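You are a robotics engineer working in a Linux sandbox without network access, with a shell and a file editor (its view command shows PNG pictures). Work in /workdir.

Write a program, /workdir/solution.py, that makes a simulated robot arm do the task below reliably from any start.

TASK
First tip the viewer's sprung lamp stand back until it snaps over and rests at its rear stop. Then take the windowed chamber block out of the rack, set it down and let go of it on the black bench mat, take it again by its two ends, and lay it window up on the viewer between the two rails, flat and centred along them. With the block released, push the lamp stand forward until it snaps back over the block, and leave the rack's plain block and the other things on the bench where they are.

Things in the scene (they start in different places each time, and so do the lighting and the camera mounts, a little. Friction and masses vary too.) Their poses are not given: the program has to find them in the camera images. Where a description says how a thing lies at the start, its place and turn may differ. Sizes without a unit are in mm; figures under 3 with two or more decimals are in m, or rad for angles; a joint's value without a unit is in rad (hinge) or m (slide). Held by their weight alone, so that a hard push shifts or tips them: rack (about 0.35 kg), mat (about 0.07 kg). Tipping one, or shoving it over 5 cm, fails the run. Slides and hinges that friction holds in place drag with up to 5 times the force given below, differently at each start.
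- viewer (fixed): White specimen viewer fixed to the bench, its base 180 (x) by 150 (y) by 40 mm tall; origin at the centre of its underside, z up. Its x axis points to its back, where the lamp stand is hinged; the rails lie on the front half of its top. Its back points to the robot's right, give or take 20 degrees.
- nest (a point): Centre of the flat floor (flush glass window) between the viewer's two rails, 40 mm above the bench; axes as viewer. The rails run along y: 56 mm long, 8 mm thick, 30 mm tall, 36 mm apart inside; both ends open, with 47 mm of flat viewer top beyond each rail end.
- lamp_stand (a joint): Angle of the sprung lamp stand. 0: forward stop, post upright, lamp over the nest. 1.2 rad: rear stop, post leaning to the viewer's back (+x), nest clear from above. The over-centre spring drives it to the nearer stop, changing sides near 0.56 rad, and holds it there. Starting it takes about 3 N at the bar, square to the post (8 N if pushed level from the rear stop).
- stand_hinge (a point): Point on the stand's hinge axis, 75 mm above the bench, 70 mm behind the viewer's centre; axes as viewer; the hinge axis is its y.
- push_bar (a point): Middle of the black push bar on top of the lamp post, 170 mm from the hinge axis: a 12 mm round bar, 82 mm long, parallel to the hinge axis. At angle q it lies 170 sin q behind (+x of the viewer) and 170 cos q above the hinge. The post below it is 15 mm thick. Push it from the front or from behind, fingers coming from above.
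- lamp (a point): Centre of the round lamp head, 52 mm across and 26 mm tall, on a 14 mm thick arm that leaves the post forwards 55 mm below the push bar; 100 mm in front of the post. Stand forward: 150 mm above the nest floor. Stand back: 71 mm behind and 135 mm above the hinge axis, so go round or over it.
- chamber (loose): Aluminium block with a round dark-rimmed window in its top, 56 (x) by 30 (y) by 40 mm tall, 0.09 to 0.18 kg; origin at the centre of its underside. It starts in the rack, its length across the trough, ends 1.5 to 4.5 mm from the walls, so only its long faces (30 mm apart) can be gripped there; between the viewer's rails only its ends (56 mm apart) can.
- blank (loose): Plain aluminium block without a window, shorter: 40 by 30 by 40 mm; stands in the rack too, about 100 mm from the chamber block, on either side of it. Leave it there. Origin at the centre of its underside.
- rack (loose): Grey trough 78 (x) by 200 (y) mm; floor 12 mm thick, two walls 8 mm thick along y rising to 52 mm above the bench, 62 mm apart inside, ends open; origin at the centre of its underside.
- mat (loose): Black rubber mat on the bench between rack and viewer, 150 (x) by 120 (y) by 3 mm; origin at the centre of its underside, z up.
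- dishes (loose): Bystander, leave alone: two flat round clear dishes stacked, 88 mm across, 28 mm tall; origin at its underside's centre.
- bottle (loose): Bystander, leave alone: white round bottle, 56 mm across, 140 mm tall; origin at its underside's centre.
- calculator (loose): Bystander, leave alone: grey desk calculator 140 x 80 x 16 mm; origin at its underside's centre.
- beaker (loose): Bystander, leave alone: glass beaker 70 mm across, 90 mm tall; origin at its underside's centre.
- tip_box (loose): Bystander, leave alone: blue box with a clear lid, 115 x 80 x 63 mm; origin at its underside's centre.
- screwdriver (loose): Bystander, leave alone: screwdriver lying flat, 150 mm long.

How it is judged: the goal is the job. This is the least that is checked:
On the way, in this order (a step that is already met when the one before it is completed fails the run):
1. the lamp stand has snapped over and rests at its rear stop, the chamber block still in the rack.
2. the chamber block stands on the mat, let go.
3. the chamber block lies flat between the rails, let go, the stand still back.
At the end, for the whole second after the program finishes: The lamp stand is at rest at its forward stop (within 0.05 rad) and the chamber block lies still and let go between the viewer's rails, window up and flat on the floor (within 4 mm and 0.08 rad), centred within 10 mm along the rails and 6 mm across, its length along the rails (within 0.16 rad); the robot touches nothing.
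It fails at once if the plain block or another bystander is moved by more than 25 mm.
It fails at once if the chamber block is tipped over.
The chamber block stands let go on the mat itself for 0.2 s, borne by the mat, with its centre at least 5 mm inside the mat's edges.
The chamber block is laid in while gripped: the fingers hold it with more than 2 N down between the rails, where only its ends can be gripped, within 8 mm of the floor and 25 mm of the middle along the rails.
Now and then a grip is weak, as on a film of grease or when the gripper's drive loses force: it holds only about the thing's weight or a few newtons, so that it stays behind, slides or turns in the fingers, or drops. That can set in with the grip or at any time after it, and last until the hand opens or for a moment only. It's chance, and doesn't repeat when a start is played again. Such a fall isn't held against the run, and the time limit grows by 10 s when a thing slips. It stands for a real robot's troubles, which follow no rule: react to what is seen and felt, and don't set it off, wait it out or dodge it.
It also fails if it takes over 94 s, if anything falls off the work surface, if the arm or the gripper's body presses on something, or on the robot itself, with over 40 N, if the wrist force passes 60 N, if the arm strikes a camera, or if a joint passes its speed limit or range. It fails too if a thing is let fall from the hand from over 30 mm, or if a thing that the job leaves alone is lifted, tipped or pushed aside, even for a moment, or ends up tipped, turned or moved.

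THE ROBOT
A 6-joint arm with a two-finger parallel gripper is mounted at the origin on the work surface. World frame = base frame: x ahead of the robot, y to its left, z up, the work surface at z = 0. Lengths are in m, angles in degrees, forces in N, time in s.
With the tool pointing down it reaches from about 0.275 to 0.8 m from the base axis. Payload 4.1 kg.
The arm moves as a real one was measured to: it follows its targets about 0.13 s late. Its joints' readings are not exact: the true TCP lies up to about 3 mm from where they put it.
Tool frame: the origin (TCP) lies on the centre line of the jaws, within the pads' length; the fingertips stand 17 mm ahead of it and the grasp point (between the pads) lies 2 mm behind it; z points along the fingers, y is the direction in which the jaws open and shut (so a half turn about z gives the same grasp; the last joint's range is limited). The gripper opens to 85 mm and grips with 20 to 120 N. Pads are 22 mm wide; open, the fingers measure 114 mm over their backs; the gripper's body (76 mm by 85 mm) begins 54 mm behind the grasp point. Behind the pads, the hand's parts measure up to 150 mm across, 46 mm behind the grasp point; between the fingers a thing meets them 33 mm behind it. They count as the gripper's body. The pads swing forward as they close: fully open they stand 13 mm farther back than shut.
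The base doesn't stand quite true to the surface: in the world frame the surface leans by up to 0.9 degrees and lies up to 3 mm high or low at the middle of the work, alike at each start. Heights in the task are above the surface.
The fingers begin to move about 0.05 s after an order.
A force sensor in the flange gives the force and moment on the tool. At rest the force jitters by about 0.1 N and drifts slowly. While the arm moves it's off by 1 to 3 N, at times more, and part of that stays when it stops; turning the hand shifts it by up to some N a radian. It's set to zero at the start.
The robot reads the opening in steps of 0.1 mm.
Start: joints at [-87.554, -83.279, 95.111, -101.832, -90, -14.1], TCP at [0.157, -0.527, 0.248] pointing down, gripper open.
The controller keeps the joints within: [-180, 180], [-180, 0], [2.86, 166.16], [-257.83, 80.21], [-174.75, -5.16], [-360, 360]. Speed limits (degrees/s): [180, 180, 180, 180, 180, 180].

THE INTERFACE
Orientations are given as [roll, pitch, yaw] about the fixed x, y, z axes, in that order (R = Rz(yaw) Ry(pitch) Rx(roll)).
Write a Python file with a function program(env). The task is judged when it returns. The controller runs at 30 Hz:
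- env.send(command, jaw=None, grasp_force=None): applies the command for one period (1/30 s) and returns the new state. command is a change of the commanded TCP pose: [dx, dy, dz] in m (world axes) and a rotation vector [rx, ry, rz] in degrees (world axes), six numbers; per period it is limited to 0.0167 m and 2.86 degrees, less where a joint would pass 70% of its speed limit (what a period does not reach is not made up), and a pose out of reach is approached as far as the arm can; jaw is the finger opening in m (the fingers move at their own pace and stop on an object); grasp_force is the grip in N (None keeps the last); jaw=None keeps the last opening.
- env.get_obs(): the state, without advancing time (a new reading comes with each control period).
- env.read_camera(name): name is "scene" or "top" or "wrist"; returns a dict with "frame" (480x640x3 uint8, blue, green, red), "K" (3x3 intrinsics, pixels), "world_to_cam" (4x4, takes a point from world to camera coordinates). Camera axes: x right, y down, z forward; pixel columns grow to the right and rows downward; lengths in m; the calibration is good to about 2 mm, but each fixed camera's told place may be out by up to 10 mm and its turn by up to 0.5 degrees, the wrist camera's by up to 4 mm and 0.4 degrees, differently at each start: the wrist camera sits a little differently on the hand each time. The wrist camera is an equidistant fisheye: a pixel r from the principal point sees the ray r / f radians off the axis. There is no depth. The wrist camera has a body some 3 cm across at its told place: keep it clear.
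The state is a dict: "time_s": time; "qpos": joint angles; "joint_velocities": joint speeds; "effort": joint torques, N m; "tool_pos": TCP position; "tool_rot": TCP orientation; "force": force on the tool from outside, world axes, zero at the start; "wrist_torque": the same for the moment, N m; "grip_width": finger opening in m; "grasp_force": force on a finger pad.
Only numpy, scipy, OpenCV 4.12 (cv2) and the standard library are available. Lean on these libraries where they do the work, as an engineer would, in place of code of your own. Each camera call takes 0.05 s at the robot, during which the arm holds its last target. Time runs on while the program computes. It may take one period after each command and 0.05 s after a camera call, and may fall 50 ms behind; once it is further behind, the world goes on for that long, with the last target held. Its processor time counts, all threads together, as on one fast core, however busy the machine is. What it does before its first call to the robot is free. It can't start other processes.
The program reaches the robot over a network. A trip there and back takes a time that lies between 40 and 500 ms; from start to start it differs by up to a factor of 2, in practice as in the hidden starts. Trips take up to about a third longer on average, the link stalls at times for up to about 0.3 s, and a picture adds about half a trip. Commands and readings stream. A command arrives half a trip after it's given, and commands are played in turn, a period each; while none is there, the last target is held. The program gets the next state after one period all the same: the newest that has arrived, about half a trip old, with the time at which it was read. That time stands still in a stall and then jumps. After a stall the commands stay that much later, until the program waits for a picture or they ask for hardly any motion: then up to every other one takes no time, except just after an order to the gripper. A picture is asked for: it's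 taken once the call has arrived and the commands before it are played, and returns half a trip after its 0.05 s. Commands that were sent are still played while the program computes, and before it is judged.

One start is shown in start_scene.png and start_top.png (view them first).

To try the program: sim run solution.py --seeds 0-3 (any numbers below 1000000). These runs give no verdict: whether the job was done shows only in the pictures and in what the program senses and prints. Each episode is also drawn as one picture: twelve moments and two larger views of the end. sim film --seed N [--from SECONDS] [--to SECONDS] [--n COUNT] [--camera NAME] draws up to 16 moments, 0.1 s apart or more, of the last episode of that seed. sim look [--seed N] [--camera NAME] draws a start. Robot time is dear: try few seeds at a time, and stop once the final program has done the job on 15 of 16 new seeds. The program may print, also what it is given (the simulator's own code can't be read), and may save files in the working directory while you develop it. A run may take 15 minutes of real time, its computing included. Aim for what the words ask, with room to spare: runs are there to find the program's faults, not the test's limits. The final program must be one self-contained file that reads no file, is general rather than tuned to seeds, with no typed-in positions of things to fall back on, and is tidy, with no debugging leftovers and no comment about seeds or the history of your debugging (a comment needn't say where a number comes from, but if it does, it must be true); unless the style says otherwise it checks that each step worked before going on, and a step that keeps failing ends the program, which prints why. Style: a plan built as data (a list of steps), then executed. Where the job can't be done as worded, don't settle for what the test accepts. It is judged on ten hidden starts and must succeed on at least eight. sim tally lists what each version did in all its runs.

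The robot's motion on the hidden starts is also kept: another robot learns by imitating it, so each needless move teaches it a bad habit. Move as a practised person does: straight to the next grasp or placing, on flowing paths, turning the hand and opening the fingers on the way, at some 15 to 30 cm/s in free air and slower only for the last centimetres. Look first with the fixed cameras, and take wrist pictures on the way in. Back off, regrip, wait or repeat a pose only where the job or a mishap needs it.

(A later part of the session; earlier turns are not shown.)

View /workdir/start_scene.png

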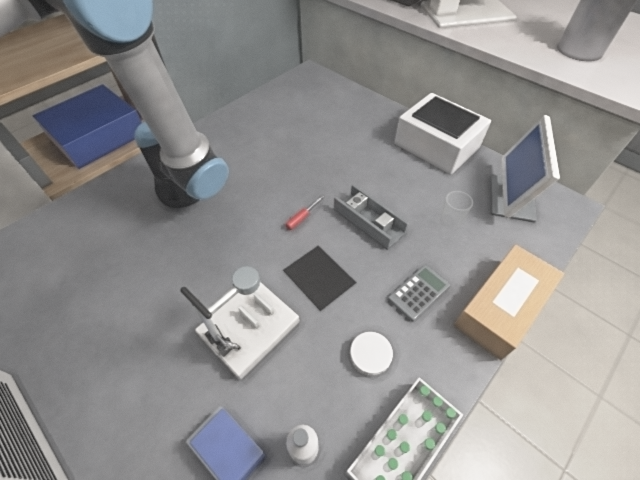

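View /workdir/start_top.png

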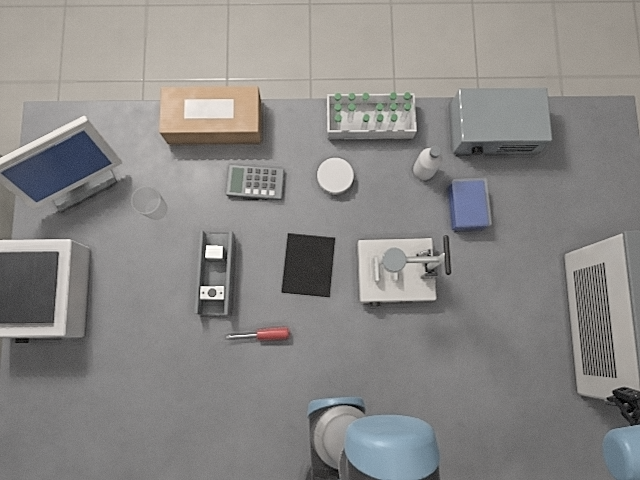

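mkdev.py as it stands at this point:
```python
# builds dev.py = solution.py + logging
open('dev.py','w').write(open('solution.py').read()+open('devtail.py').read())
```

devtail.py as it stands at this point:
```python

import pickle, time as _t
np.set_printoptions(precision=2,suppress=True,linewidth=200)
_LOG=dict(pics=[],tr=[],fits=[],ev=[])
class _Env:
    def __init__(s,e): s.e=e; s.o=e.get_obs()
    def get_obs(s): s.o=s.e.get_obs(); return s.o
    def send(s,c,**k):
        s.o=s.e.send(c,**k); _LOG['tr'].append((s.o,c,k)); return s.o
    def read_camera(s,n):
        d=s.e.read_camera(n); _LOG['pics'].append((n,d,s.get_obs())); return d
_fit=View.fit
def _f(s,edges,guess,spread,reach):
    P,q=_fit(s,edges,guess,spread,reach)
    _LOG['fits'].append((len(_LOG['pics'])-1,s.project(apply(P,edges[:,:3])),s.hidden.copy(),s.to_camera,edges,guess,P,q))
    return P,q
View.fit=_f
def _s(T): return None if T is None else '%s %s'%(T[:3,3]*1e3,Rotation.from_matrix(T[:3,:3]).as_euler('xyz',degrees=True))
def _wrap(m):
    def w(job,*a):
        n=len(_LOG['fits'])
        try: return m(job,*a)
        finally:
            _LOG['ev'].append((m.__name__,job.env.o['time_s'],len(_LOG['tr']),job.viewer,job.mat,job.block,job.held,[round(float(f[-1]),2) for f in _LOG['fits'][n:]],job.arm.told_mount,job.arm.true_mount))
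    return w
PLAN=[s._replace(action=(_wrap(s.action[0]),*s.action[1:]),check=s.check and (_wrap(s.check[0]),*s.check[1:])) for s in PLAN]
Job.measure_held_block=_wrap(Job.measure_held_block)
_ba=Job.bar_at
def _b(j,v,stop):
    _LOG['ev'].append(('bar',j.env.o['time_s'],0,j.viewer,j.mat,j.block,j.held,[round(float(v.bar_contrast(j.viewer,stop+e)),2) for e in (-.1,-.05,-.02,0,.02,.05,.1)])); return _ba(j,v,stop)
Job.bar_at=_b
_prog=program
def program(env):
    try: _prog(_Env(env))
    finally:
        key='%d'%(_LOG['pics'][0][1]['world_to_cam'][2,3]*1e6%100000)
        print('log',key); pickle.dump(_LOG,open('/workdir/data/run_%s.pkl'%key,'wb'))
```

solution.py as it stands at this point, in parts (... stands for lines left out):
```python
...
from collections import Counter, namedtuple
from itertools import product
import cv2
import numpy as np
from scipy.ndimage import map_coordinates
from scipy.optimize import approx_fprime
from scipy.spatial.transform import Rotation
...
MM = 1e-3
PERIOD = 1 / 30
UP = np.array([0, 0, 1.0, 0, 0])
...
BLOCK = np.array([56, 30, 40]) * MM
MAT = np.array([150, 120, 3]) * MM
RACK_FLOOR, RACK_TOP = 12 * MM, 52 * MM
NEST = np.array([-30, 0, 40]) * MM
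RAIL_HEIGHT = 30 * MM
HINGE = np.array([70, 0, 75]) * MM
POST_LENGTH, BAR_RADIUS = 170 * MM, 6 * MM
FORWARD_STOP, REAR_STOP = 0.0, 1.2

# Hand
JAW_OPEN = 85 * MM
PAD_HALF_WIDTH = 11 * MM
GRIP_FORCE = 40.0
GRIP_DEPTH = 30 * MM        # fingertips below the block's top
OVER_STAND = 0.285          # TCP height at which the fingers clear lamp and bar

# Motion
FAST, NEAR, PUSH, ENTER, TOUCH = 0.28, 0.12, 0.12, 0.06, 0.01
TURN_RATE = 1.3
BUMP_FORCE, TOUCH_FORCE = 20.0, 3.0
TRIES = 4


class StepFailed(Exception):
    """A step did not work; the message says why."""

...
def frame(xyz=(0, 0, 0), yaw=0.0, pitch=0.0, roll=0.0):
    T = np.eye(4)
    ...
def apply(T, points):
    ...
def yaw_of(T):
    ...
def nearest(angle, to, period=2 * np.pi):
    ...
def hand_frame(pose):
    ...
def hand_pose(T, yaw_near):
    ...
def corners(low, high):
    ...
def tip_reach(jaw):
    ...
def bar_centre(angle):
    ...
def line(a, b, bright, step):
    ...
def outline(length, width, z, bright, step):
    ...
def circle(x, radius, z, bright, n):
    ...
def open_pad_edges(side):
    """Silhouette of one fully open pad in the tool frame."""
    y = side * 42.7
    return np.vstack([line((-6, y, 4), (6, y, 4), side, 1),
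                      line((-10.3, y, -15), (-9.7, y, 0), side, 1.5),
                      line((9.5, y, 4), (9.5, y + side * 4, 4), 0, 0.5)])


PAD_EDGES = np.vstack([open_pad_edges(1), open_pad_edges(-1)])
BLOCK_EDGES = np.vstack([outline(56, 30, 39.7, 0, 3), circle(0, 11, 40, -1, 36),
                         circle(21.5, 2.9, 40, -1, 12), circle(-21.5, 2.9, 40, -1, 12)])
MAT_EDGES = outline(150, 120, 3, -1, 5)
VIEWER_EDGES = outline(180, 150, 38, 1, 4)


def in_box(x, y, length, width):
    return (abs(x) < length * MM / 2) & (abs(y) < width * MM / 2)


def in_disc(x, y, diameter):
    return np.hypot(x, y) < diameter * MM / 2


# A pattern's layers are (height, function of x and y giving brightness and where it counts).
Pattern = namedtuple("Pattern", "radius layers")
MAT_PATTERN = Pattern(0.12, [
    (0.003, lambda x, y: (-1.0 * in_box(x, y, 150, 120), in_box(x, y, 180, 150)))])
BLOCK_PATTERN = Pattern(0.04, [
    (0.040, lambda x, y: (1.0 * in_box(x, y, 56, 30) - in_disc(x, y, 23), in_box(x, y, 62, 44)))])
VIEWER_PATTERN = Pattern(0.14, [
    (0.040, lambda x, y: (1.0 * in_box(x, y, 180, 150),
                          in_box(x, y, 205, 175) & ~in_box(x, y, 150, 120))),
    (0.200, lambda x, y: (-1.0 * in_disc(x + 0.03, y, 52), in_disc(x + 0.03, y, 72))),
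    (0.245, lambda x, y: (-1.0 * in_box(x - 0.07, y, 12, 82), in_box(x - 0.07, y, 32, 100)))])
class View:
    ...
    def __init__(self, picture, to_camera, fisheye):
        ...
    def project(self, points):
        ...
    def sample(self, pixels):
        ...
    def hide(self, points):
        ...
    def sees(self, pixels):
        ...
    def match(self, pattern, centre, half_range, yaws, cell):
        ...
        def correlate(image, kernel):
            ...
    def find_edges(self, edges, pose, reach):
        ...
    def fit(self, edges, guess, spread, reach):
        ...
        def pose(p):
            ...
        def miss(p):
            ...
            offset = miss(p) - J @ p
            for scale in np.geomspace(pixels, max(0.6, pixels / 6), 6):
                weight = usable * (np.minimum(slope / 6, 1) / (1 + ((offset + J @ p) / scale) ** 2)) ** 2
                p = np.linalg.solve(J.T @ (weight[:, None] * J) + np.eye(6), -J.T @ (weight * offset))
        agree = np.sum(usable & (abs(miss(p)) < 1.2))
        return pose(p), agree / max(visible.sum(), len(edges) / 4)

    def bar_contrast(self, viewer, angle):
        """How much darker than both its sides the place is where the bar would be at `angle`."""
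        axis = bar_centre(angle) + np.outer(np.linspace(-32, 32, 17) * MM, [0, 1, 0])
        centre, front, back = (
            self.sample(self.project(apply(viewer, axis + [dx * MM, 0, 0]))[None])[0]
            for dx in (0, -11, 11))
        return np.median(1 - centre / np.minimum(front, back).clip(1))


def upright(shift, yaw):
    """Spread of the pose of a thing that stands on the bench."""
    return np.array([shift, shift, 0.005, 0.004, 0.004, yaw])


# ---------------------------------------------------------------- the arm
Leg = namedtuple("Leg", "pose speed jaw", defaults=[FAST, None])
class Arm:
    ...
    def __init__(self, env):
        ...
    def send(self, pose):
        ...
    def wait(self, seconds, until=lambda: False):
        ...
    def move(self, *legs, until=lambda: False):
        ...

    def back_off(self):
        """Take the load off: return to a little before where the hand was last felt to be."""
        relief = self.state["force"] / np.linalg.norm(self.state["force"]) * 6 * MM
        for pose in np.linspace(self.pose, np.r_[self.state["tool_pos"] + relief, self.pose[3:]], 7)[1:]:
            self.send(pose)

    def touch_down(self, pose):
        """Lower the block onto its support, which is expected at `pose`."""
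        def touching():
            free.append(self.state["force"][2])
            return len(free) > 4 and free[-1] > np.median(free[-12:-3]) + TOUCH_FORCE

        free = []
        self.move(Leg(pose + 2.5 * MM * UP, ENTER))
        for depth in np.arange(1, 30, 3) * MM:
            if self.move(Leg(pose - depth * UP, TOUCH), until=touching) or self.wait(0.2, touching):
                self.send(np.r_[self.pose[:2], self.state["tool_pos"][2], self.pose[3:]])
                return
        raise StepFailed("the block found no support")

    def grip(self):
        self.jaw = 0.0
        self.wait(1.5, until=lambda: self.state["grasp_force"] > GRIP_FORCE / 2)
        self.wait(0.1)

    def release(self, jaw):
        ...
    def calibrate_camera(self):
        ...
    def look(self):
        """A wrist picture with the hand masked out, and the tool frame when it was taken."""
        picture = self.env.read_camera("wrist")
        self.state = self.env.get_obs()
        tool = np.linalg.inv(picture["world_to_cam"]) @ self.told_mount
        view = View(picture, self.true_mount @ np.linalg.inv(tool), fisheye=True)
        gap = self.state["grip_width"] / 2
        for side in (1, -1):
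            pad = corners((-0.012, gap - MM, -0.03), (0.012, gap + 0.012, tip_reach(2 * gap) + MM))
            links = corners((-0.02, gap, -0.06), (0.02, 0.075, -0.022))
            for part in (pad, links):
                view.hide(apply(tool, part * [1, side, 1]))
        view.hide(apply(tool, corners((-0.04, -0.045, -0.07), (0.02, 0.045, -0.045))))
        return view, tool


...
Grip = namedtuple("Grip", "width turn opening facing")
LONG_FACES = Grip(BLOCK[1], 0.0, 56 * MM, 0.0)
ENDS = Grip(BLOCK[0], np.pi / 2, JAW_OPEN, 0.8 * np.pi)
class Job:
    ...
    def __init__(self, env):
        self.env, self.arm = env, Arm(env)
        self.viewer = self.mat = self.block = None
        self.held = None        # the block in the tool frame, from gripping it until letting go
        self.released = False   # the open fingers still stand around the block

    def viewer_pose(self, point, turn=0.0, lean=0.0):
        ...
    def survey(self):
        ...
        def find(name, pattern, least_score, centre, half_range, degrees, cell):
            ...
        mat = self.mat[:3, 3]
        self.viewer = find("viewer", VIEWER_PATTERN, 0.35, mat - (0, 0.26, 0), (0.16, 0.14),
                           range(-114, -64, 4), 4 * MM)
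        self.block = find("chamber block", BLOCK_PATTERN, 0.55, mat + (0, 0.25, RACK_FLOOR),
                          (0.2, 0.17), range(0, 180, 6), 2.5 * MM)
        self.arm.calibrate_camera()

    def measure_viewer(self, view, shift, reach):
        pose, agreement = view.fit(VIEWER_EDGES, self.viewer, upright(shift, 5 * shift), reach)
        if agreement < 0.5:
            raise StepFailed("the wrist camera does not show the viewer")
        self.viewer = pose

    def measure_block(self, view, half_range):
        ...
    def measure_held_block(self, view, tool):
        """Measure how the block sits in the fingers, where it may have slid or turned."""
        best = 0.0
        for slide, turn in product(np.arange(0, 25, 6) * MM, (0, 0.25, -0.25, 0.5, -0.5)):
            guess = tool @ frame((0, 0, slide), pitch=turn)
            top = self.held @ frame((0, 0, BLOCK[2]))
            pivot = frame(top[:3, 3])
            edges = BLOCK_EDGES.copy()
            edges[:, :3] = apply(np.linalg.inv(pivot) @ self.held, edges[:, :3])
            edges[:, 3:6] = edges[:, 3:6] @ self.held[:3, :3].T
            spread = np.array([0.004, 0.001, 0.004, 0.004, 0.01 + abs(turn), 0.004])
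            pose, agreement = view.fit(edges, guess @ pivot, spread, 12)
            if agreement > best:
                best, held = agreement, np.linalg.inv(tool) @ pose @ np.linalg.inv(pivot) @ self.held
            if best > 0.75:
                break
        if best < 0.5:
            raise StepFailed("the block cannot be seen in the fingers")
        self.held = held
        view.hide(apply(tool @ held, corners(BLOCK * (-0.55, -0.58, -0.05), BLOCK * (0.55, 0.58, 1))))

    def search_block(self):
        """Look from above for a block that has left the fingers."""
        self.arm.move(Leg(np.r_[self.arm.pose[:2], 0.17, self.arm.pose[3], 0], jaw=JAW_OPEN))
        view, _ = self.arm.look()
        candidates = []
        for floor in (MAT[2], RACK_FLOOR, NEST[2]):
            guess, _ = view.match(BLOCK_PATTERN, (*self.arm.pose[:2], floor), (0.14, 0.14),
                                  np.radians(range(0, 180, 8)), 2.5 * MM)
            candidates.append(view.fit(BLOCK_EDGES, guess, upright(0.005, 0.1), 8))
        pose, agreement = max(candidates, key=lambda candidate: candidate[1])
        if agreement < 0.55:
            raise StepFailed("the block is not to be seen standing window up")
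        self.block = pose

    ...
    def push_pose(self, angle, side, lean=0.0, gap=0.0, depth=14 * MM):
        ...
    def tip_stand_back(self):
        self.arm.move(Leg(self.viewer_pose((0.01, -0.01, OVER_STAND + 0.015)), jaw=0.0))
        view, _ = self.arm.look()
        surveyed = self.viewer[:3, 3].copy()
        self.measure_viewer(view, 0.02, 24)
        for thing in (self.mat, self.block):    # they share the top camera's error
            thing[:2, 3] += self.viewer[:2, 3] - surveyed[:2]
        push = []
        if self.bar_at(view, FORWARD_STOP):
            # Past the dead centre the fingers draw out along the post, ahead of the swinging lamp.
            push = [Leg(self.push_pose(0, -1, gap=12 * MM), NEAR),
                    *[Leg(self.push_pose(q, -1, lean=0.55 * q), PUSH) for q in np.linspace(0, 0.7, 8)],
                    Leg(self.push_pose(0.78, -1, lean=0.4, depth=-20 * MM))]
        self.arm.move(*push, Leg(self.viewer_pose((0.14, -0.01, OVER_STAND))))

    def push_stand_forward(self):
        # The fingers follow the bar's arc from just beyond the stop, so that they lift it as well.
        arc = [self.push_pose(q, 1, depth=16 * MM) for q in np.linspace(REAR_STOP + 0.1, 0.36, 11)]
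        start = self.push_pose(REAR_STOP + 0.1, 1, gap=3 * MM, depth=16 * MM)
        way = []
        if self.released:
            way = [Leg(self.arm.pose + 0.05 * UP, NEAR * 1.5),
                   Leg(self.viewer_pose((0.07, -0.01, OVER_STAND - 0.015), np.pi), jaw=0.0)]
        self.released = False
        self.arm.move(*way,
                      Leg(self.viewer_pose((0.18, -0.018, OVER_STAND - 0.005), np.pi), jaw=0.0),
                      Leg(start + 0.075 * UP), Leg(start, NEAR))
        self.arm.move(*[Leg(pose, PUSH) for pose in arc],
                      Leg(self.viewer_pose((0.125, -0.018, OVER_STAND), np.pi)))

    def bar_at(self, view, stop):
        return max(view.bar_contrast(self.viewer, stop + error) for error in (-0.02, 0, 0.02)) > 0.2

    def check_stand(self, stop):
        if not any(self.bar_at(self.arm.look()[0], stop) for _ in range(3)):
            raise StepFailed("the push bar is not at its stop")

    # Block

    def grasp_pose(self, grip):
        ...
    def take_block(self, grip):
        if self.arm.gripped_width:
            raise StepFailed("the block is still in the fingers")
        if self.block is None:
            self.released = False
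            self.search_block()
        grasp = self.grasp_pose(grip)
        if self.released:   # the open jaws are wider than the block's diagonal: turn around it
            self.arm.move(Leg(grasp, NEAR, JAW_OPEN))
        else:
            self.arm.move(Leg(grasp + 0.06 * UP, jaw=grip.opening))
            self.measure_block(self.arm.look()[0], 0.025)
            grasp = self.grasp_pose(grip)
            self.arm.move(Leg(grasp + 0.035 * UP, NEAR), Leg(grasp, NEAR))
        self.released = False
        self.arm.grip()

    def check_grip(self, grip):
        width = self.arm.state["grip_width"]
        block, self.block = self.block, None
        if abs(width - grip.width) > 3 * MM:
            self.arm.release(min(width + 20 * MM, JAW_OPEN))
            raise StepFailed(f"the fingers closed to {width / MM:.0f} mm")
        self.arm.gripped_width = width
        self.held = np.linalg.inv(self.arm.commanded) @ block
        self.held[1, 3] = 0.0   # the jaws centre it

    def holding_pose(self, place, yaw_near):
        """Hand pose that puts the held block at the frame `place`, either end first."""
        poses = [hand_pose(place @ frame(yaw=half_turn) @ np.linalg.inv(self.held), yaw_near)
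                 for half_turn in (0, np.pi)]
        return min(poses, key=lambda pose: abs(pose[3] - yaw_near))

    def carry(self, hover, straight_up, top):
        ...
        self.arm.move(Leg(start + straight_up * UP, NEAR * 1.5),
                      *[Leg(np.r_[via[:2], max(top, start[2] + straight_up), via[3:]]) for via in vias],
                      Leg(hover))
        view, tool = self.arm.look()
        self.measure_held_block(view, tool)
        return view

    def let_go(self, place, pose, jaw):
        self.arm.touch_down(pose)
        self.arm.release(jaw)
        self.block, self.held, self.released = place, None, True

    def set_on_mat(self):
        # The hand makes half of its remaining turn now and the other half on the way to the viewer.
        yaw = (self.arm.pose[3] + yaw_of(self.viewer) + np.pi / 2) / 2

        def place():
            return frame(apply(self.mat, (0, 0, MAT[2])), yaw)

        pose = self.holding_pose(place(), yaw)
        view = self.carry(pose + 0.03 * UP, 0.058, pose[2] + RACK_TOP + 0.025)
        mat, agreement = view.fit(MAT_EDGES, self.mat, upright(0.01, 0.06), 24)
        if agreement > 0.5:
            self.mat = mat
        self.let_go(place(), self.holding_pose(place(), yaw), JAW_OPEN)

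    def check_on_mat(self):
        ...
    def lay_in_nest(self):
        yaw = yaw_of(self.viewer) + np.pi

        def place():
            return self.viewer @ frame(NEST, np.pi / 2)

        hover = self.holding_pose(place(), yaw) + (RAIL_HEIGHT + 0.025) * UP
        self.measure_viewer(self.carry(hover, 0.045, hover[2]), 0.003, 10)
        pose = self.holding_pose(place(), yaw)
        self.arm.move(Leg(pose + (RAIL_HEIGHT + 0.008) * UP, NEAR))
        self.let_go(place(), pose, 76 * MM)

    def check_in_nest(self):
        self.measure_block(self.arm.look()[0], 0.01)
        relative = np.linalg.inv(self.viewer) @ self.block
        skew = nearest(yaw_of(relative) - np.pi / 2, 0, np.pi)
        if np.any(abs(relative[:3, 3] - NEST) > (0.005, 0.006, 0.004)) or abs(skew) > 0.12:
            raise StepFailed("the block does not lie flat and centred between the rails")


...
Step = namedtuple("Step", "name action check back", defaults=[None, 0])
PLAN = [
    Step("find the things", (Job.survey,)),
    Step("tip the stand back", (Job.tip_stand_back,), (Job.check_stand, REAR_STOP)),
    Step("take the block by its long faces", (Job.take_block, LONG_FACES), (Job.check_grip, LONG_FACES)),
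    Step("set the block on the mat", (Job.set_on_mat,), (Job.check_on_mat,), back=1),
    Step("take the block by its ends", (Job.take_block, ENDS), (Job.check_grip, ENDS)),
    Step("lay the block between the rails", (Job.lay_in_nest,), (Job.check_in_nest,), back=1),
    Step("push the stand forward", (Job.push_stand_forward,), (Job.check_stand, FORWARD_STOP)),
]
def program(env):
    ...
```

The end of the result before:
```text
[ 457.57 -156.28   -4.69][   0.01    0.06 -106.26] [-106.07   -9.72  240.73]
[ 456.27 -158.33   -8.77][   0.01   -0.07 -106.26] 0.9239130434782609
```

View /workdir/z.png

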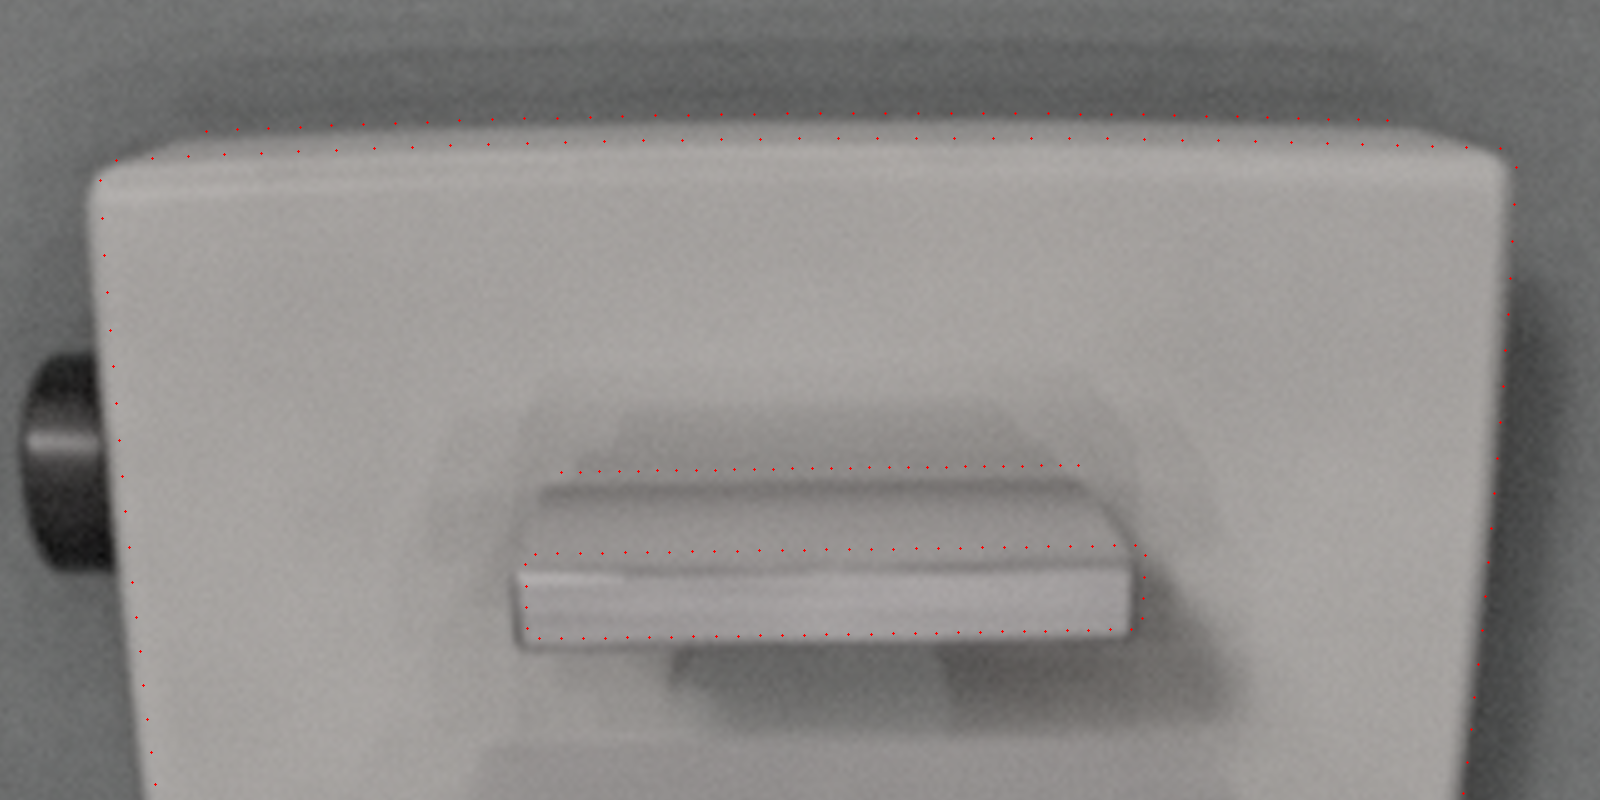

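```bash
cd /workdir; python3 - <<'E'
s=open('solution.py').read()
def rep(a,b):
    global s
    assert s.count(a)==1,a
    s=s.replace(a,b)
def between(a,b,new):
    global s
    i=s.index(a); j=s.index(b,i); s=s[:i]+new+s[j:]
rep("GRIP_FORCE = 40.0","GRIP_FORCE = 22.0           # ample for the block, yet it slides before the wrist is overloaded")
rep("0.06, 0.01\n","0.06, 0.006\n")
rep("BUMP_FORCE, TOUCH_FORCE = 20.0, 3.0","BUMP_FORCE, TOUCH_FORCE = 20.0, 2.5")
rep("outline(56, 30, 39.7, 0, 3)","outline(55.2, 29.2, 39.8, 0, 4)")
rep("40, -1, 12), circle(-21.5, 2.9, 40, -1, 12)","40, -1, 16), circle(-21.5, 2.9, 40, -1, 16)")
rep("VIEWER_EDGES = outline(180, 150, 38, 1, 4)\n","""VIEWER_EDGES = outline(180, 150, 38, 1, 4)
# What shows past the held block: the base's two sides and the front rail.
NEST_EDGES = np.vstack([line((-85, -75, 38), (40, -75, 38), 1, 4), line((40, 75, 38), (-85, 75, 38), 1, 4),
                        *[line((x, -26, z), (x, 26, z), 0, 2)
                          for x, z in ((-56, 40), (-55.6, 69.7), (-48.4, 69.7))]])
""")
between("    def touch_down","    def grip(self)",'''    def touch_down(self, pose):
        """Lower the block onto its support, expected at `pose`; True if a firm grip felt it."""
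        def touching():
            forces.append(self.state["force"][2])
            return len(forces) > 4 and forces[-1] > np.median(forces[-10:-2]) + TOUCH_FORCE

        forces = []
        felt = self.move(Leg(pose - 5 * MM * UP, TOUCH), until=touching)
        if felt:
            self.pose[2] = self.state["tool_pos"][2] + 0.3 * MM
        return felt and self.state["grasp_force"] > GRIP_FORCE / 2

''')
between("        for side in (1, -1):\n            pad","        return view, tool",'''        pad = corners((-0.011, gap, -0.03), (0.011, gap + 0.012, tip_reach(2 * gap) + MM))
        links = np.vstack([corners((-0.015, gap + 0.006, -0.03), (0.015, 0.07, -0.022)),
                           corners((-0.015, 0.014, -0.065), (0.015, 0.07, -0.06))])
        for part, side in product((pad, links), (1, -1)):
            view.hide(apply(tool, part * [1, side, 1]))
        view.hide(apply(tool, corners((-0.02, -0.04, -0.07), (0.012, 0.04, -0.062))))
''')
between("    def measure_viewer","        if agreement < 0.5:",'''    def measure_viewer(self, view, edges, spread, reach):
        pose, agreement = view.fit(edges, self.viewer, spread, reach)
''')
rep("self.measure_viewer(view, 0.02, 24)","self.measure_viewer(view, VIEWER_EDGES, upright(0.02, 0.1), 24)")
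rep("(0.01, -0.01, OVER_STAND + 0.015)","(0, -0.01, OVER_STAND + 0.015)")
between("        best = 0.0\n","    def search_block",'''        in_block_axes = abs(self.held[:3, :3].T)
        spread = np.r_[in_block_axes @ (0.004, 0.001, 0.004), in_block_axes @ (0.004, 0.03, 0.004)]
        best = 0.0
        for turn, slide in product((0, 0.2, -0.2, 0.4, -0.4), np.arange(0, 29, 7) * MM):
            guess = tool @ frame((0, 0, slide), pitch=turn) @ self.held
            pose, agreement = view.fit(BLOCK_EDGES, guess, spread, 12)
            if agreement > best:
                best, block = agreement, pose
            if best > 0.75:
                break
        if best < 0.55:
            raise StepFailed("the block cannot be seen in the fingers")
        self.held = np.linalg.inv(tool) @ block
        view.hide(apply(block, corners(BLOCK * (-0.54, -0.56, -0.03), BLOCK * (0.54, 0.56, 1))))

''')
rep('''            raise StepFailed("the block is still in the fingers")''','''            return''')
between("        self.released = False\n        self.arm.grip()","    def holding_pose",'''        self.arm.grip()
        self.held = np.linalg.inv(self.arm.commanded) @ self.block
        self.held[1, 3] = 0.0   # the jaws centre it
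        self.block, self.released = None, False

    def check_grip(self, grip):
        width = self.arm.state["grip_width"]
        if abs(width - grip.width) > 3 * MM:
            self.arm.release(min(width + 20 * MM, JAW_OPEN))
            raise StepFailed(f"the fingers closed to {width / MM:.0f} mm")
        self.arm.gripped_width = width

''')
between("    def let_go","    def set_on_mat",'''    def set_down(self, place, pose, via, jaw):
        """Come down by way of a height `via`, feel for the support and let go; True if it was felt."""
        self.arm.move(Leg(pose + via * UP, NEAR), Leg(pose + 2 * MM * UP, ENTER))
        felt = self.arm.touch_down(pose)
        self.arm.release(jaw)
        self.block, self.held, self.released = place, None, True
        return felt

''')
rep("self.let_go(place(), self.holding_pose(place(), yaw), JAW_OPEN)","self.set_down(place(), self.holding_pose(place(), yaw), 0.012, JAW_OPEN)")
between("        self.measure_viewer(self.carry","    def check_in_nest",'''        view = self.carry(hover, 0.045, hover[2])
        self.measure_viewer(view, NEST_EDGES, np.array([2, 3, 3, 4, 4, 10]) * MM, 7)
        if not self.set_down(place(), self.holding_pose(place(), yaw), RAIL_HEIGHT + 0.012, 76 * MM):
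            raise StepFailed("the grip was too weak to seat the block")

''')
open('solution.py','w').write(s)
s=open('devtail.py').read()
s=s.replace("_prog=program","""_td=Arm.touch_down
def _t2(a,pose):
    r=_td(a,pose); print('touch',r,'dz %.1f'%((a.state['tool_pos'][2]-pose[2])*1e3),'lean %.1f'%np.degrees(pose[4])); return r
Arm.touch_down=_t2
_prog=program""")
open('devtail.py','w').write(s)
E
python3 mkdev.py; sim run dev.py --seeds 0 | tee out.txt; python3 show.py $(awk '/log /{print $2}' out.txt)
```

View /workdir/z.png

View /workdir/m.png

```text
seed 0: ran (28.5 s, 0.2 s of it while the program computed)
  peaks (forces smoothed over 0.04 s; joint_speed as a share of its limit): {'wrist_N': 21.97, 'joint_speed': 0.42}
  printed:
    touch True dz -1.9 lean -1.8
    touch True dz 0.7 lean 0.1
    'push the stand forward' failed: the hand met something on its way. Trying again.
    Done: the block lies in the viewer and the stand is forward.
    log 6533
seed 0 drawn, picture: /workdir/pics/film_11_0.png
1 run
survey             0.5 [1.0] V[ 460. -161.    0.][   0.    0. -106.] M[457.7  99.6   0. ][ 0.  0. -6.] B[517.7 352.1  12. ][ 0.  0. 96.] H-
bar                2.7 [-0.06, -1.6, -2.52, 0.49, 0.42, -0.3, -1.0] V[ 457.7 -156.4   -4.5][   0.     0.1 -106.2]
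tip_stand_back     5.1 [0.89]
bar                5.3 [-1.94, 0.55, 0.42, 0.42, 0.43, 0.43, 0.62]
check_stand        5.3 []
take_block         9.4 [0.92] B- H[-0.  0. 26.][180.   0. 180.]
check_grip         9.4 []
measure_held_block 11.3 [0.94] H[-1.4  0.4 28.4][180.    1.8 180. ]
set_on_mat         13.1 [0.94, 0.92] M[453.2  95.1   0.3][ 0.  -0.  -7.6] B[453.2  95.1   3.3][  0.    0.  -49.9] H-
check_on_mat       13.3 [0.94] B[453.4  94.2   1.9][  0.   -0.  -49.8]
take_block         15.3 [] B- H[ 0.   0.  22.4][-180.    0.   90.]
check_grip         15.3 []
measure_held_block 17.0 [0.93] H[-0.8  0.4 22.3][-179.9    0.    90. ]
lay_in_nest        18.9 [0.93, 0.83] V[ 456.4 -156.9   -3.6][   0.     0.1 -106.1] B[ 464.7 -128.1   36.4][  0.1  -0.  -16.1] H-
check_in_nest      19.0 [0.85] B[ 464.4 -128.2   36.7][ -0.    0.  -16.5]
push_stand_forward 23.2 []
push_stand_forward 26.8 []
bar                27.2 [-0.07, -0.76, 0.41, 0.29, 0.41, -0.99, -1.87]
check_stand        27.2 []
```

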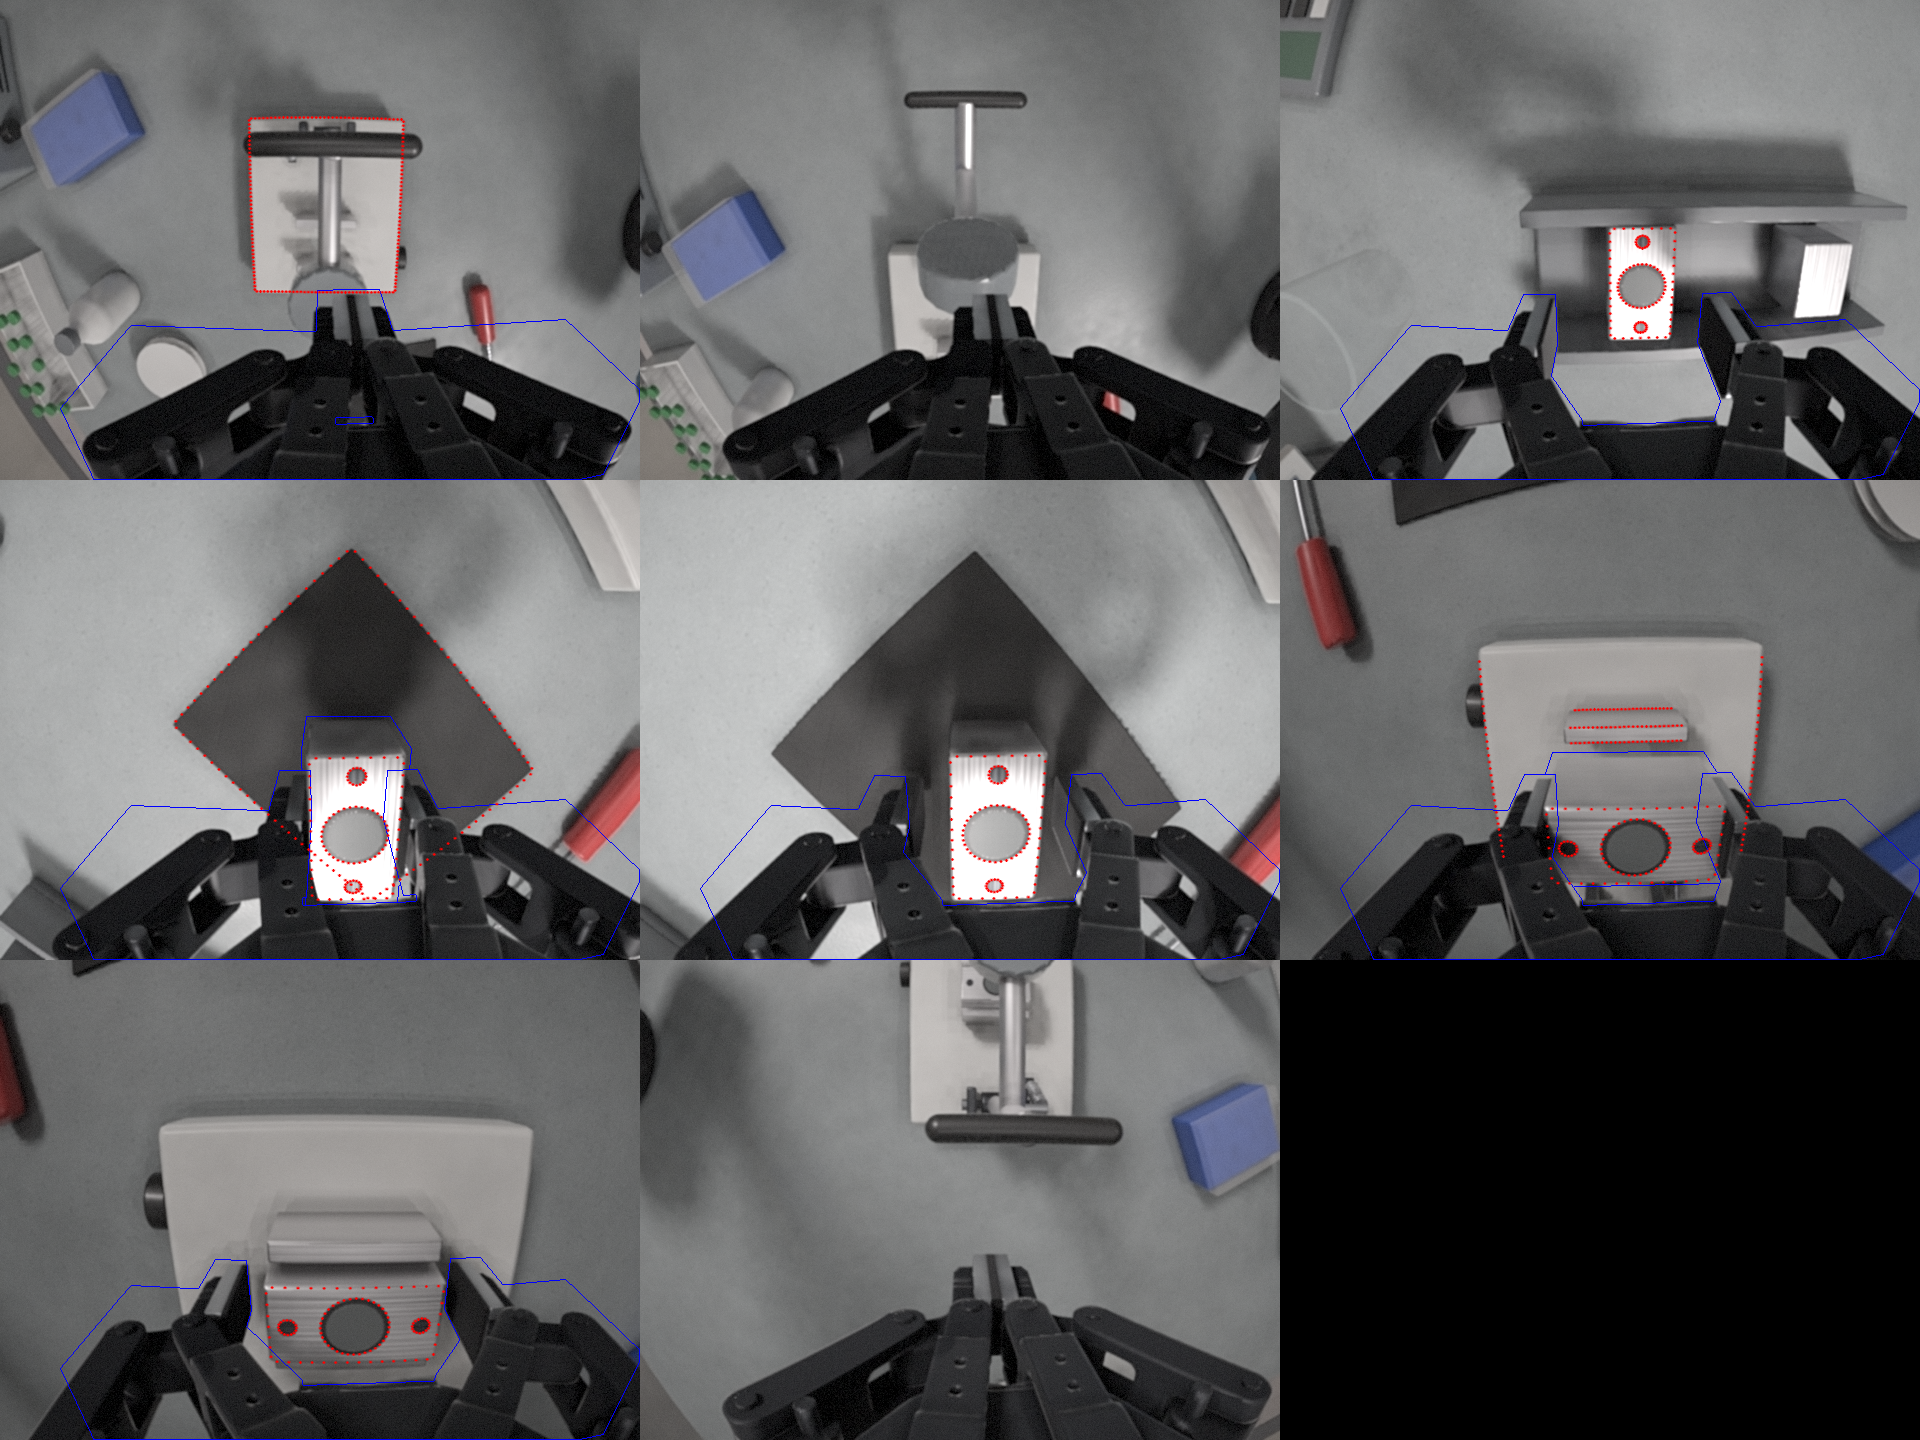

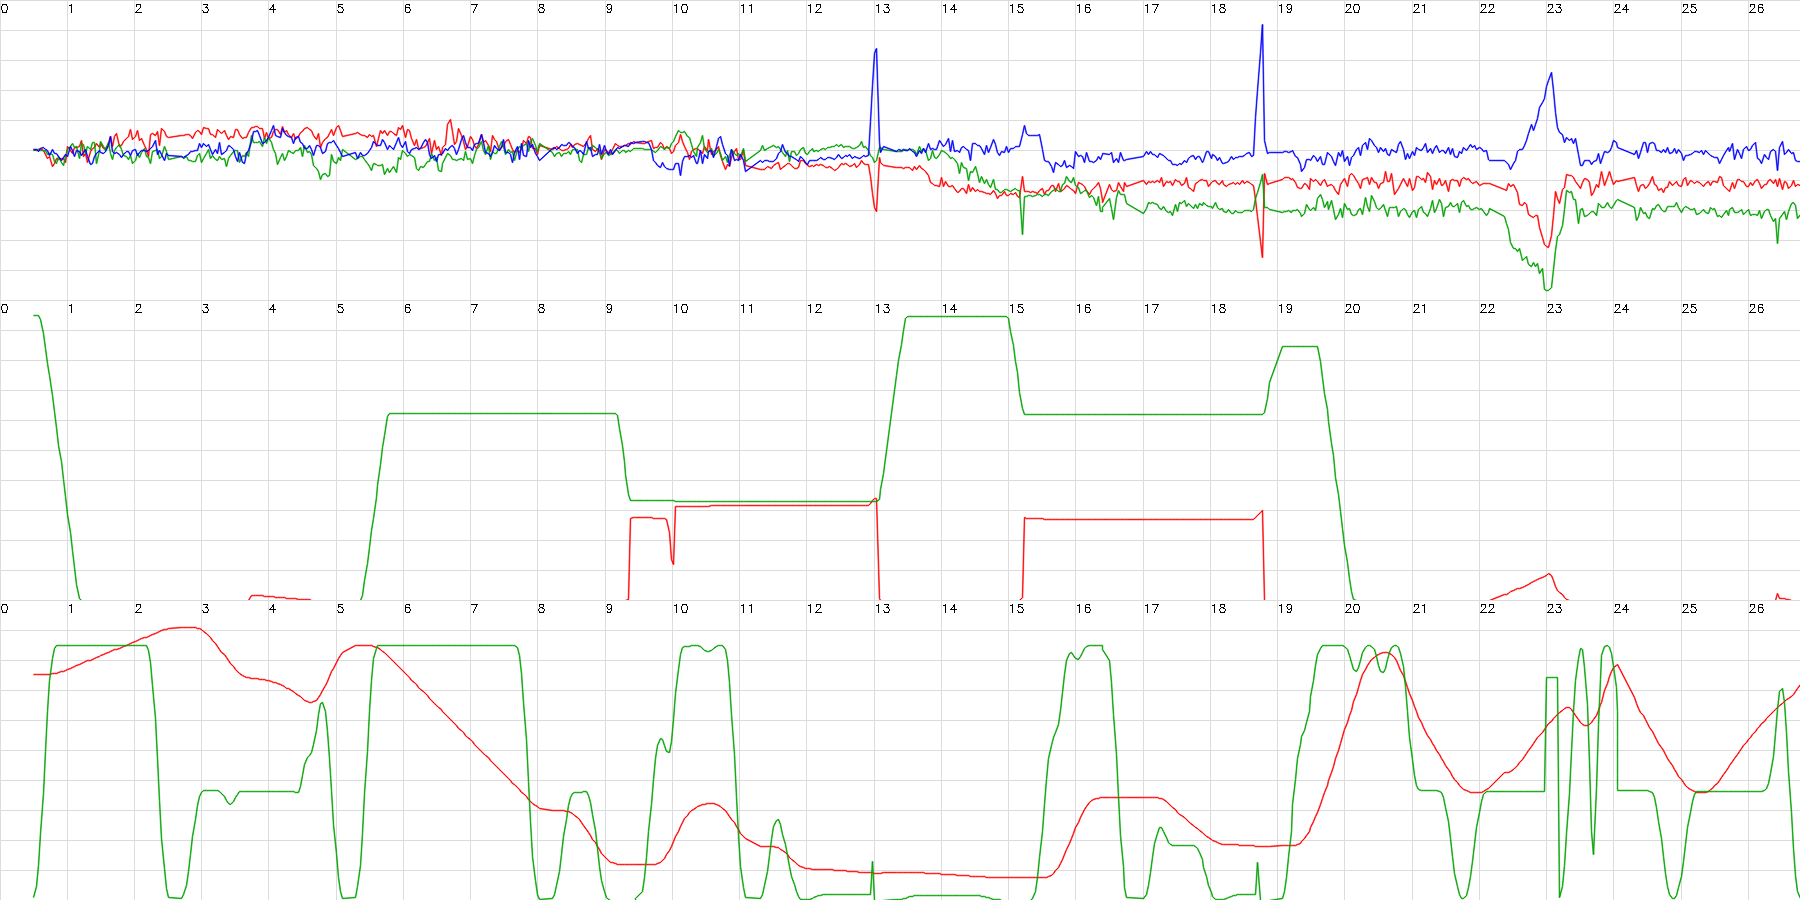

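```bash
cd /workdir; cat > ed.py <<'E'
s=open('solution.py').read()
def rep(a,b):
    global s
    assert s.count(a)==1,a
    s=s.replace(a,b)
def between(a,b,new):
    global s
    i=s.index(a); j=s.index(b,i); s=s[:i]+new+s[j:]
def save(): open('solution.py','w').write(s)
E
python3 - <<'E'
from ed import *
rep("PAD_HALF_WIDTH = 11 * MM","PAD_HALF_WIDTH = 10 * MM     # near the tip")
between("        # The fingers follow the bar's arc","        way = []",'''        # The fingers rise a little faster than the bar, so that friction lifts it and cannot wedge it.
        arc = [self.push_pose(q, 1, depth=depth)
               for q, depth in np.linspace((REAR_STOP + 0.05, 24 * MM), (0.36, 9 * MM), 11)]
        start = self.push_pose(REAR_STOP + 0.05, 1, gap=4 * MM, depth=24 * MM)
''')
between("    def bar_contrast","def upright",'''    def bar_contrast(self, viewer, angle):
        """How much darker than both its sides the place is where the bar would be at `angle`."""
        dx, dy = np.meshgrid(np.arange(-14, 15) * MM, np.linspace(-32, 32, 17) * MM)
        points = bar_centre(angle) + np.dstack([dx, dy, np.zeros_like(dx)])
        across = np.median(self.sample(self.project(apply(viewer, points))), axis=0)
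        return max(1 - across[i - 4:i + 5].mean() / max(1, min(across[i - 10], across[i + 10]))
                   for i in range(10, 19))


''')
between("    def bar_at","    def check_stand",'''    def bar_at(self, view, stop):
        return view.bar_contrast(self.viewer, stop) > 0.2

''')
save()
s=open('devtail.py').read().replace("(-.1,-.05,-.02,0,.02,.05,.1)","(-.1,0,.1)"); open('devtail.py','w').write(s)
E
cat > go.sh <<'E'
python3 mkdev.py; sim run dev.py --seeds $1 | tee out.txt | grep -v drawn; for k in $(awk '/log /{print $2}' out.txt); do echo == $k; python3 show.py $k | grep -E "$2"; cp m.png data/m_$k.png; cp z.png data/z_$k.png; done
E
bash go.sh 1-4 .
```

```text
seed 1: ran (13.13 s, 0.13 s of it while the program computed)
  peaks (forces smoothed over 0.04 s; joint_speed as a share of its limit): {'wrist_N': 1.43, 'joint_speed': 0.2}
  printed:
    'tip the stand back' failed: the push bar is not at its stop. Trying again.
    'tip the stand back' failed: the push bar is not at its stop. Trying again.
    'tip the stand back' failed: the push bar is not at its stop. Trying again.
    Giving up on 'tip the stand back': the push bar is not at its stop.
    log 22936
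seed 2: ran (26.72 s, 0.12 s of it while the program computed)
  peaks (forces smoothed over 0.04 s; joint_speed as a share of its limit): {'wrist_N': 30.94, 'joint_speed': 0.44}
  printed:
    'set the block on the mat' failed: the hand met something on its way. Trying again.
    touch True dz 0.9 lean -0.0
    touch True dz 0.7 lean 0.9
    Done: the block lies in the viewer and the stand is forward.
    log 32812
seed 3: ran (24.15 s, 0.12 s of it while the program computed)
  peaks (forces smoothed over 0.04 s; joint_speed as a share of its limit): {'wrist_N': 17.43, 'joint_speed': 0.55}
  printed:
    touch True dz -0.6 lean -0.4
    touch True dz 1.0 lean 0.8
    Done: the block lies in the viewer and the stand is forward.
    log 46653
seed 4: ran (37.77 s, 0.36 s of it while the program computed)
  peaks (forces smoothed over 0.04 s; joint_speed as a share of its limit): {'wrist_N': 17.26, 'joint_speed': 0.48}
  printed:
    touch True dz 1.0 lean -0.1
    touch True dz 1.0 lean -0.4
    'lay the block between the rails' failed: the block does not stand window up where it was expected. Trying again.
    touch True dz 1.0 lean -0.7
    'lay the block between the rails' failed: the block does not stand window up where it was expected. Trying again.
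    touch True dz 1.2 lean -0.8
    'lay the block between the rails' failed: the block does not stand window up where it was expected. Trying again.
    touch True dz 0.9 lean -1.0
    Giving up on 'lay the block between the rails': the block does not stand window up where it was expected.
    log 22994
4 run
== 22936
survey             0.4 [1.0] V[596. -32.   0.][  0.   0. -74.] M[609.7 158.9   0. ][0. 0. 6.] B[544.7 378.9  12. ][ 0.  0. 84.] H-
bar                3.3 [0.09, -0.07, 0.09] V[601.1 -17.2  -1.1][ -0.   0. -74.]
tip_stand_back     4.1 [0.79]
bar                4.3 [-0.02, -0.08, 0.0]
bar                4.5 [-0.03, -0.06, -0.1]
bar                4.6 [-0.02, -0.06, -0.1]
check_stand        4.6 []
bar                5.7 [-0.06, -0.64, 0.31] V[605.  -30.4  -1.2][  0.    0.  -74.1]
tip_stand_back     6.5 [0.75]
bar                6.7 [0.11, 0.15, 0.16]
bar                6.9 [0.05, 0.15, 0.16]
bar                7.0 [0.05, 0.15, 0.16]
check_stand        7.0 []
bar                8.1 [-0.04, -0.0, -0.81] V[600.4 -14.7  -1.3][  0.   0. -74.]
tip_stand_back     8.9 [0.82]
bar                9.0 [-0.02, -0.05, -0.13]
bar                9.2 [-0.03, -0.04, -0.1]
bar                9.3 [-0.03, -0.04, -0.1]
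check_stand        9.3 []
bar                10.4 [-0.12, -0.01, -0.08] V[605.7 -33.1  -1.3][  0.    0.  -74.1]
tip_stand_back     11.3 [0.76]
bar                11.5 [0.13, 0.15, 0.16]
bar                11.6 [0.11, 0.15, 0.16]
bar                11.8 [0.11, 0.15, 0.15]
check_stand        11.8 []
== 32812
survey             0.3 [1.0] V[ 566. -156.    0.][   0.    0. -102.] M[602.8 104.2   0. ][ 0.  0. -6.] B[640.3 329.2  12. ][ 0.  0. 78.] H-
bar                2.8 [-0.01, 0.61, 0.23] V[ 558.8 -151.8   -2.9][   0.     0.1 -103.7]
tip_stand_back     5.2 [0.89]
bar                5.4 [0.27, 0.54, 0.55]
check_stand        5.4 []
take_block         9.5 [0.86] B- H[ 0.  0. 26.][-180.   -0.  180.]
check_grip         9.5 []
measure_held_block 11.2 [0.85] H[ 0.6  0.2 23. ][-180.     0.3  180. ]
set_on_mat         12.1 [0.85, 0.97] M[595.3  99.7   1.4][ 0.2 -0.2 -2. ]
take_block         12.1 []
check_grip         12.1 []
measure_held_block 13.2 [0.84] H[ 1.1  0.2 26.4][-180.     0.   179.9]
set_on_mat         14.6 [0.84, 0.99] M[595.4 100.    1.9][ 0.2 -0.2 -2.1] B[595.4 100.    4.9][  0.    0.  -35.9] H-
check_on_mat       14.7 [0.85] B[594.6 100.1   5. ][  0.   -0.  -35.9]
take_block         16.7 [] B- H[ 0.   0.  22.4][-180.    0.   90.]
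check_grip         16.7 []
measure_held_block 18.4 [0.92] H[-0.4  0.2 23.3][-179.2    0.1   90. ]
lay_in_nest        20.4 [0.92, 0.97] V[ 559.5 -152.7   -1.9][  -0.    -0.1 -103.5] B[ 566.6 -123.5   38.1][ -0.1   0.  -13.5] H-
check_in_nest      20.6 [0.75] B[ 566.1 -123.8   38.4][ -0.   -0.  -14.1]
push_stand_forward 25.1 []
bar                25.4 [0.01, 0.42, -0.19]
check_stand        25.4 []
== 46653
survey             0.4 [1.0] V[ 492. -243.    0.][  0.   0. -86.] M[540.7  36.2   0. ][ 0.  0. -6.] B[553.2 233.7  12. ][ 0.  0. 78.] H-
bar                2.4 [-0.01, 0.63, 0.35] V[ 492.7 -231.8   -4.7][  0.    0.  -86.9]
tip_stand_back     4.8 [0.86]
bar                5.0 [0.37, 0.52, 0.52]
check_stand        5.0 []
take_block         9.1 [0.98] B- H[ 0.  0. 26.][ 180.   -0. -180.]
check_grip         9.1 []
measure_held_block 10.7 [0.89] H[-0.1  0.3 24.9][180.    0.4 180. ]
set_on_mat         12.3 [0.89, 0.93] M[539.7  36.5   1. ][-0.  -0.1 -8.3] B[539.7  36.5   4. ][  0.   0. -48.] H-
check_on_mat       12.4 [0.86] B[539.3  36.3   3.5][  0.  -0. -48.]
take_block         14.5 [] B- H[ 0.   0.  22.4][-180.    0.   90.]
check_grip         14.5 []
measure_held_block 16.1 [0.92] H[-0.3  0.2 23. ][-179.4   -0.    90. ]
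lay_in_nest        17.9 [0.92, 0.97] V[ 492.3 -232.8   -3.8][  0.   -0.2 -87. ] B[ 490.7 -202.7   36.1][-0.2 -0.   3. ] H-
check_in_nest      18.1 [0.81] B[ 490.4 -203.1   36.6][-0.  -0.   2.6]
push_stand_forward 22.7 []
bar                22.8 [-0.22, 0.49, -0.28]
check_stand        22.8 []
== 22994
survey             0.4 [1.0] V[526. -68.   0.][   0.    0. -106.] M[540.6 163.7   0. ][0. 0. 6.] B[465.6 383.7  12. ][ 0.  0. 78.] H-
bar                3.0 [-0.08, 0.6, -0.04] V[536.6 -64.3  -3.5][   0.     0.  -103.9]
tip_stand_back     5.5 [0.89]
bar                5.8 [0.31, 0.51, 0.5]
check_stand        5.8 []
take_block         9.8 [0.96] B- H[ 0.  0. 26.][-180.   -0.  180.]
check_grip         9.8 []
measure_held_block 11.5 [0.94] H[-0.6  0.2 26.8][-180.     0.1  179.9]
set_on_mat         12.9 [0.94, 0.93] M[536.  160.4   0.8][ 0.  -0.   4.1] B[536.  160.4   3.8][  0.    0.  -56.3] H-
check_on_mat       13.1 [0.89] B[535.6 160.5   4.5][ -0.   -0.  -56.1]
take_block         15.1 [] B- H[-0.   0.  22.4][180.   0.  90.]
check_grip         15.1 []
measure_held_block 16.7 [0.97] H[-1.1  0.2 23. ][179.7   0.   90. ]
lay_in_nest        18.5 [0.97, 0.82] V[536.5 -66.2  -1.9][  -0.     0.1 -103.7] B[543.6 -37.1  38.2][  0.1   0.  -13.7] H-
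check_in_nest      18.7 [0.24] B-
take_block         21.7 [0.24, 0.29, 0.88, 0.83] H[-0.   0.  22.4][-180.   -0.  -90.]
check_grip         21.7 []
measure_held_block 22.5 [1.0] H[ 0.4  0.2 20.2][-179.4   -0.   -89.9]
lay_in_nest        24.4 [1.0, 0.79] V[536.4 -66.1  -1.8][  -0.     0.1 -103.8] B[543.5 -37.1  38.3][  0.1   0.  -13.8] H-
check_in_nest      24.6 [0.28] B-
take_block         27.5 [0.26, 0.96, 0.27, 0.88] H[-0.   0.  22.4][-180.   -0.  -90.]
check_grip         27.5 []
measure_held_block 28.3 [1.0] H[ 0.4  0.1 20. ][-179.4   -0.   -90. ]
lay_in_nest        30.1 [1.0, 0.81] V[536.3 -66.3  -2. ][  -0.     0.1 -103.8] B[543.4 -37.2  38.1][  0.1   0.  -13.8] H-
check_in_nest      30.3 [0.29] B-
take_block         33.3 [0.22, 0.93, 0.25, 0.89] H[-0.   0.  22.4][-180.   -0.  -90.]
check_grip         33.3 []
measure_held_block 34.3 [1.0] H[ 0.1  0.2 20.3][-179.2   -0.   -89.9]
lay_in_nest        36.2 [1.0, 0.8] V[536.3 -66.2  -2. ][  -0.     0.2 -103.8] B[543.5 -37.2  38.1][  0.2   0.  -13.8] H-
check_in_nest      36.3 [0.27] B-
```

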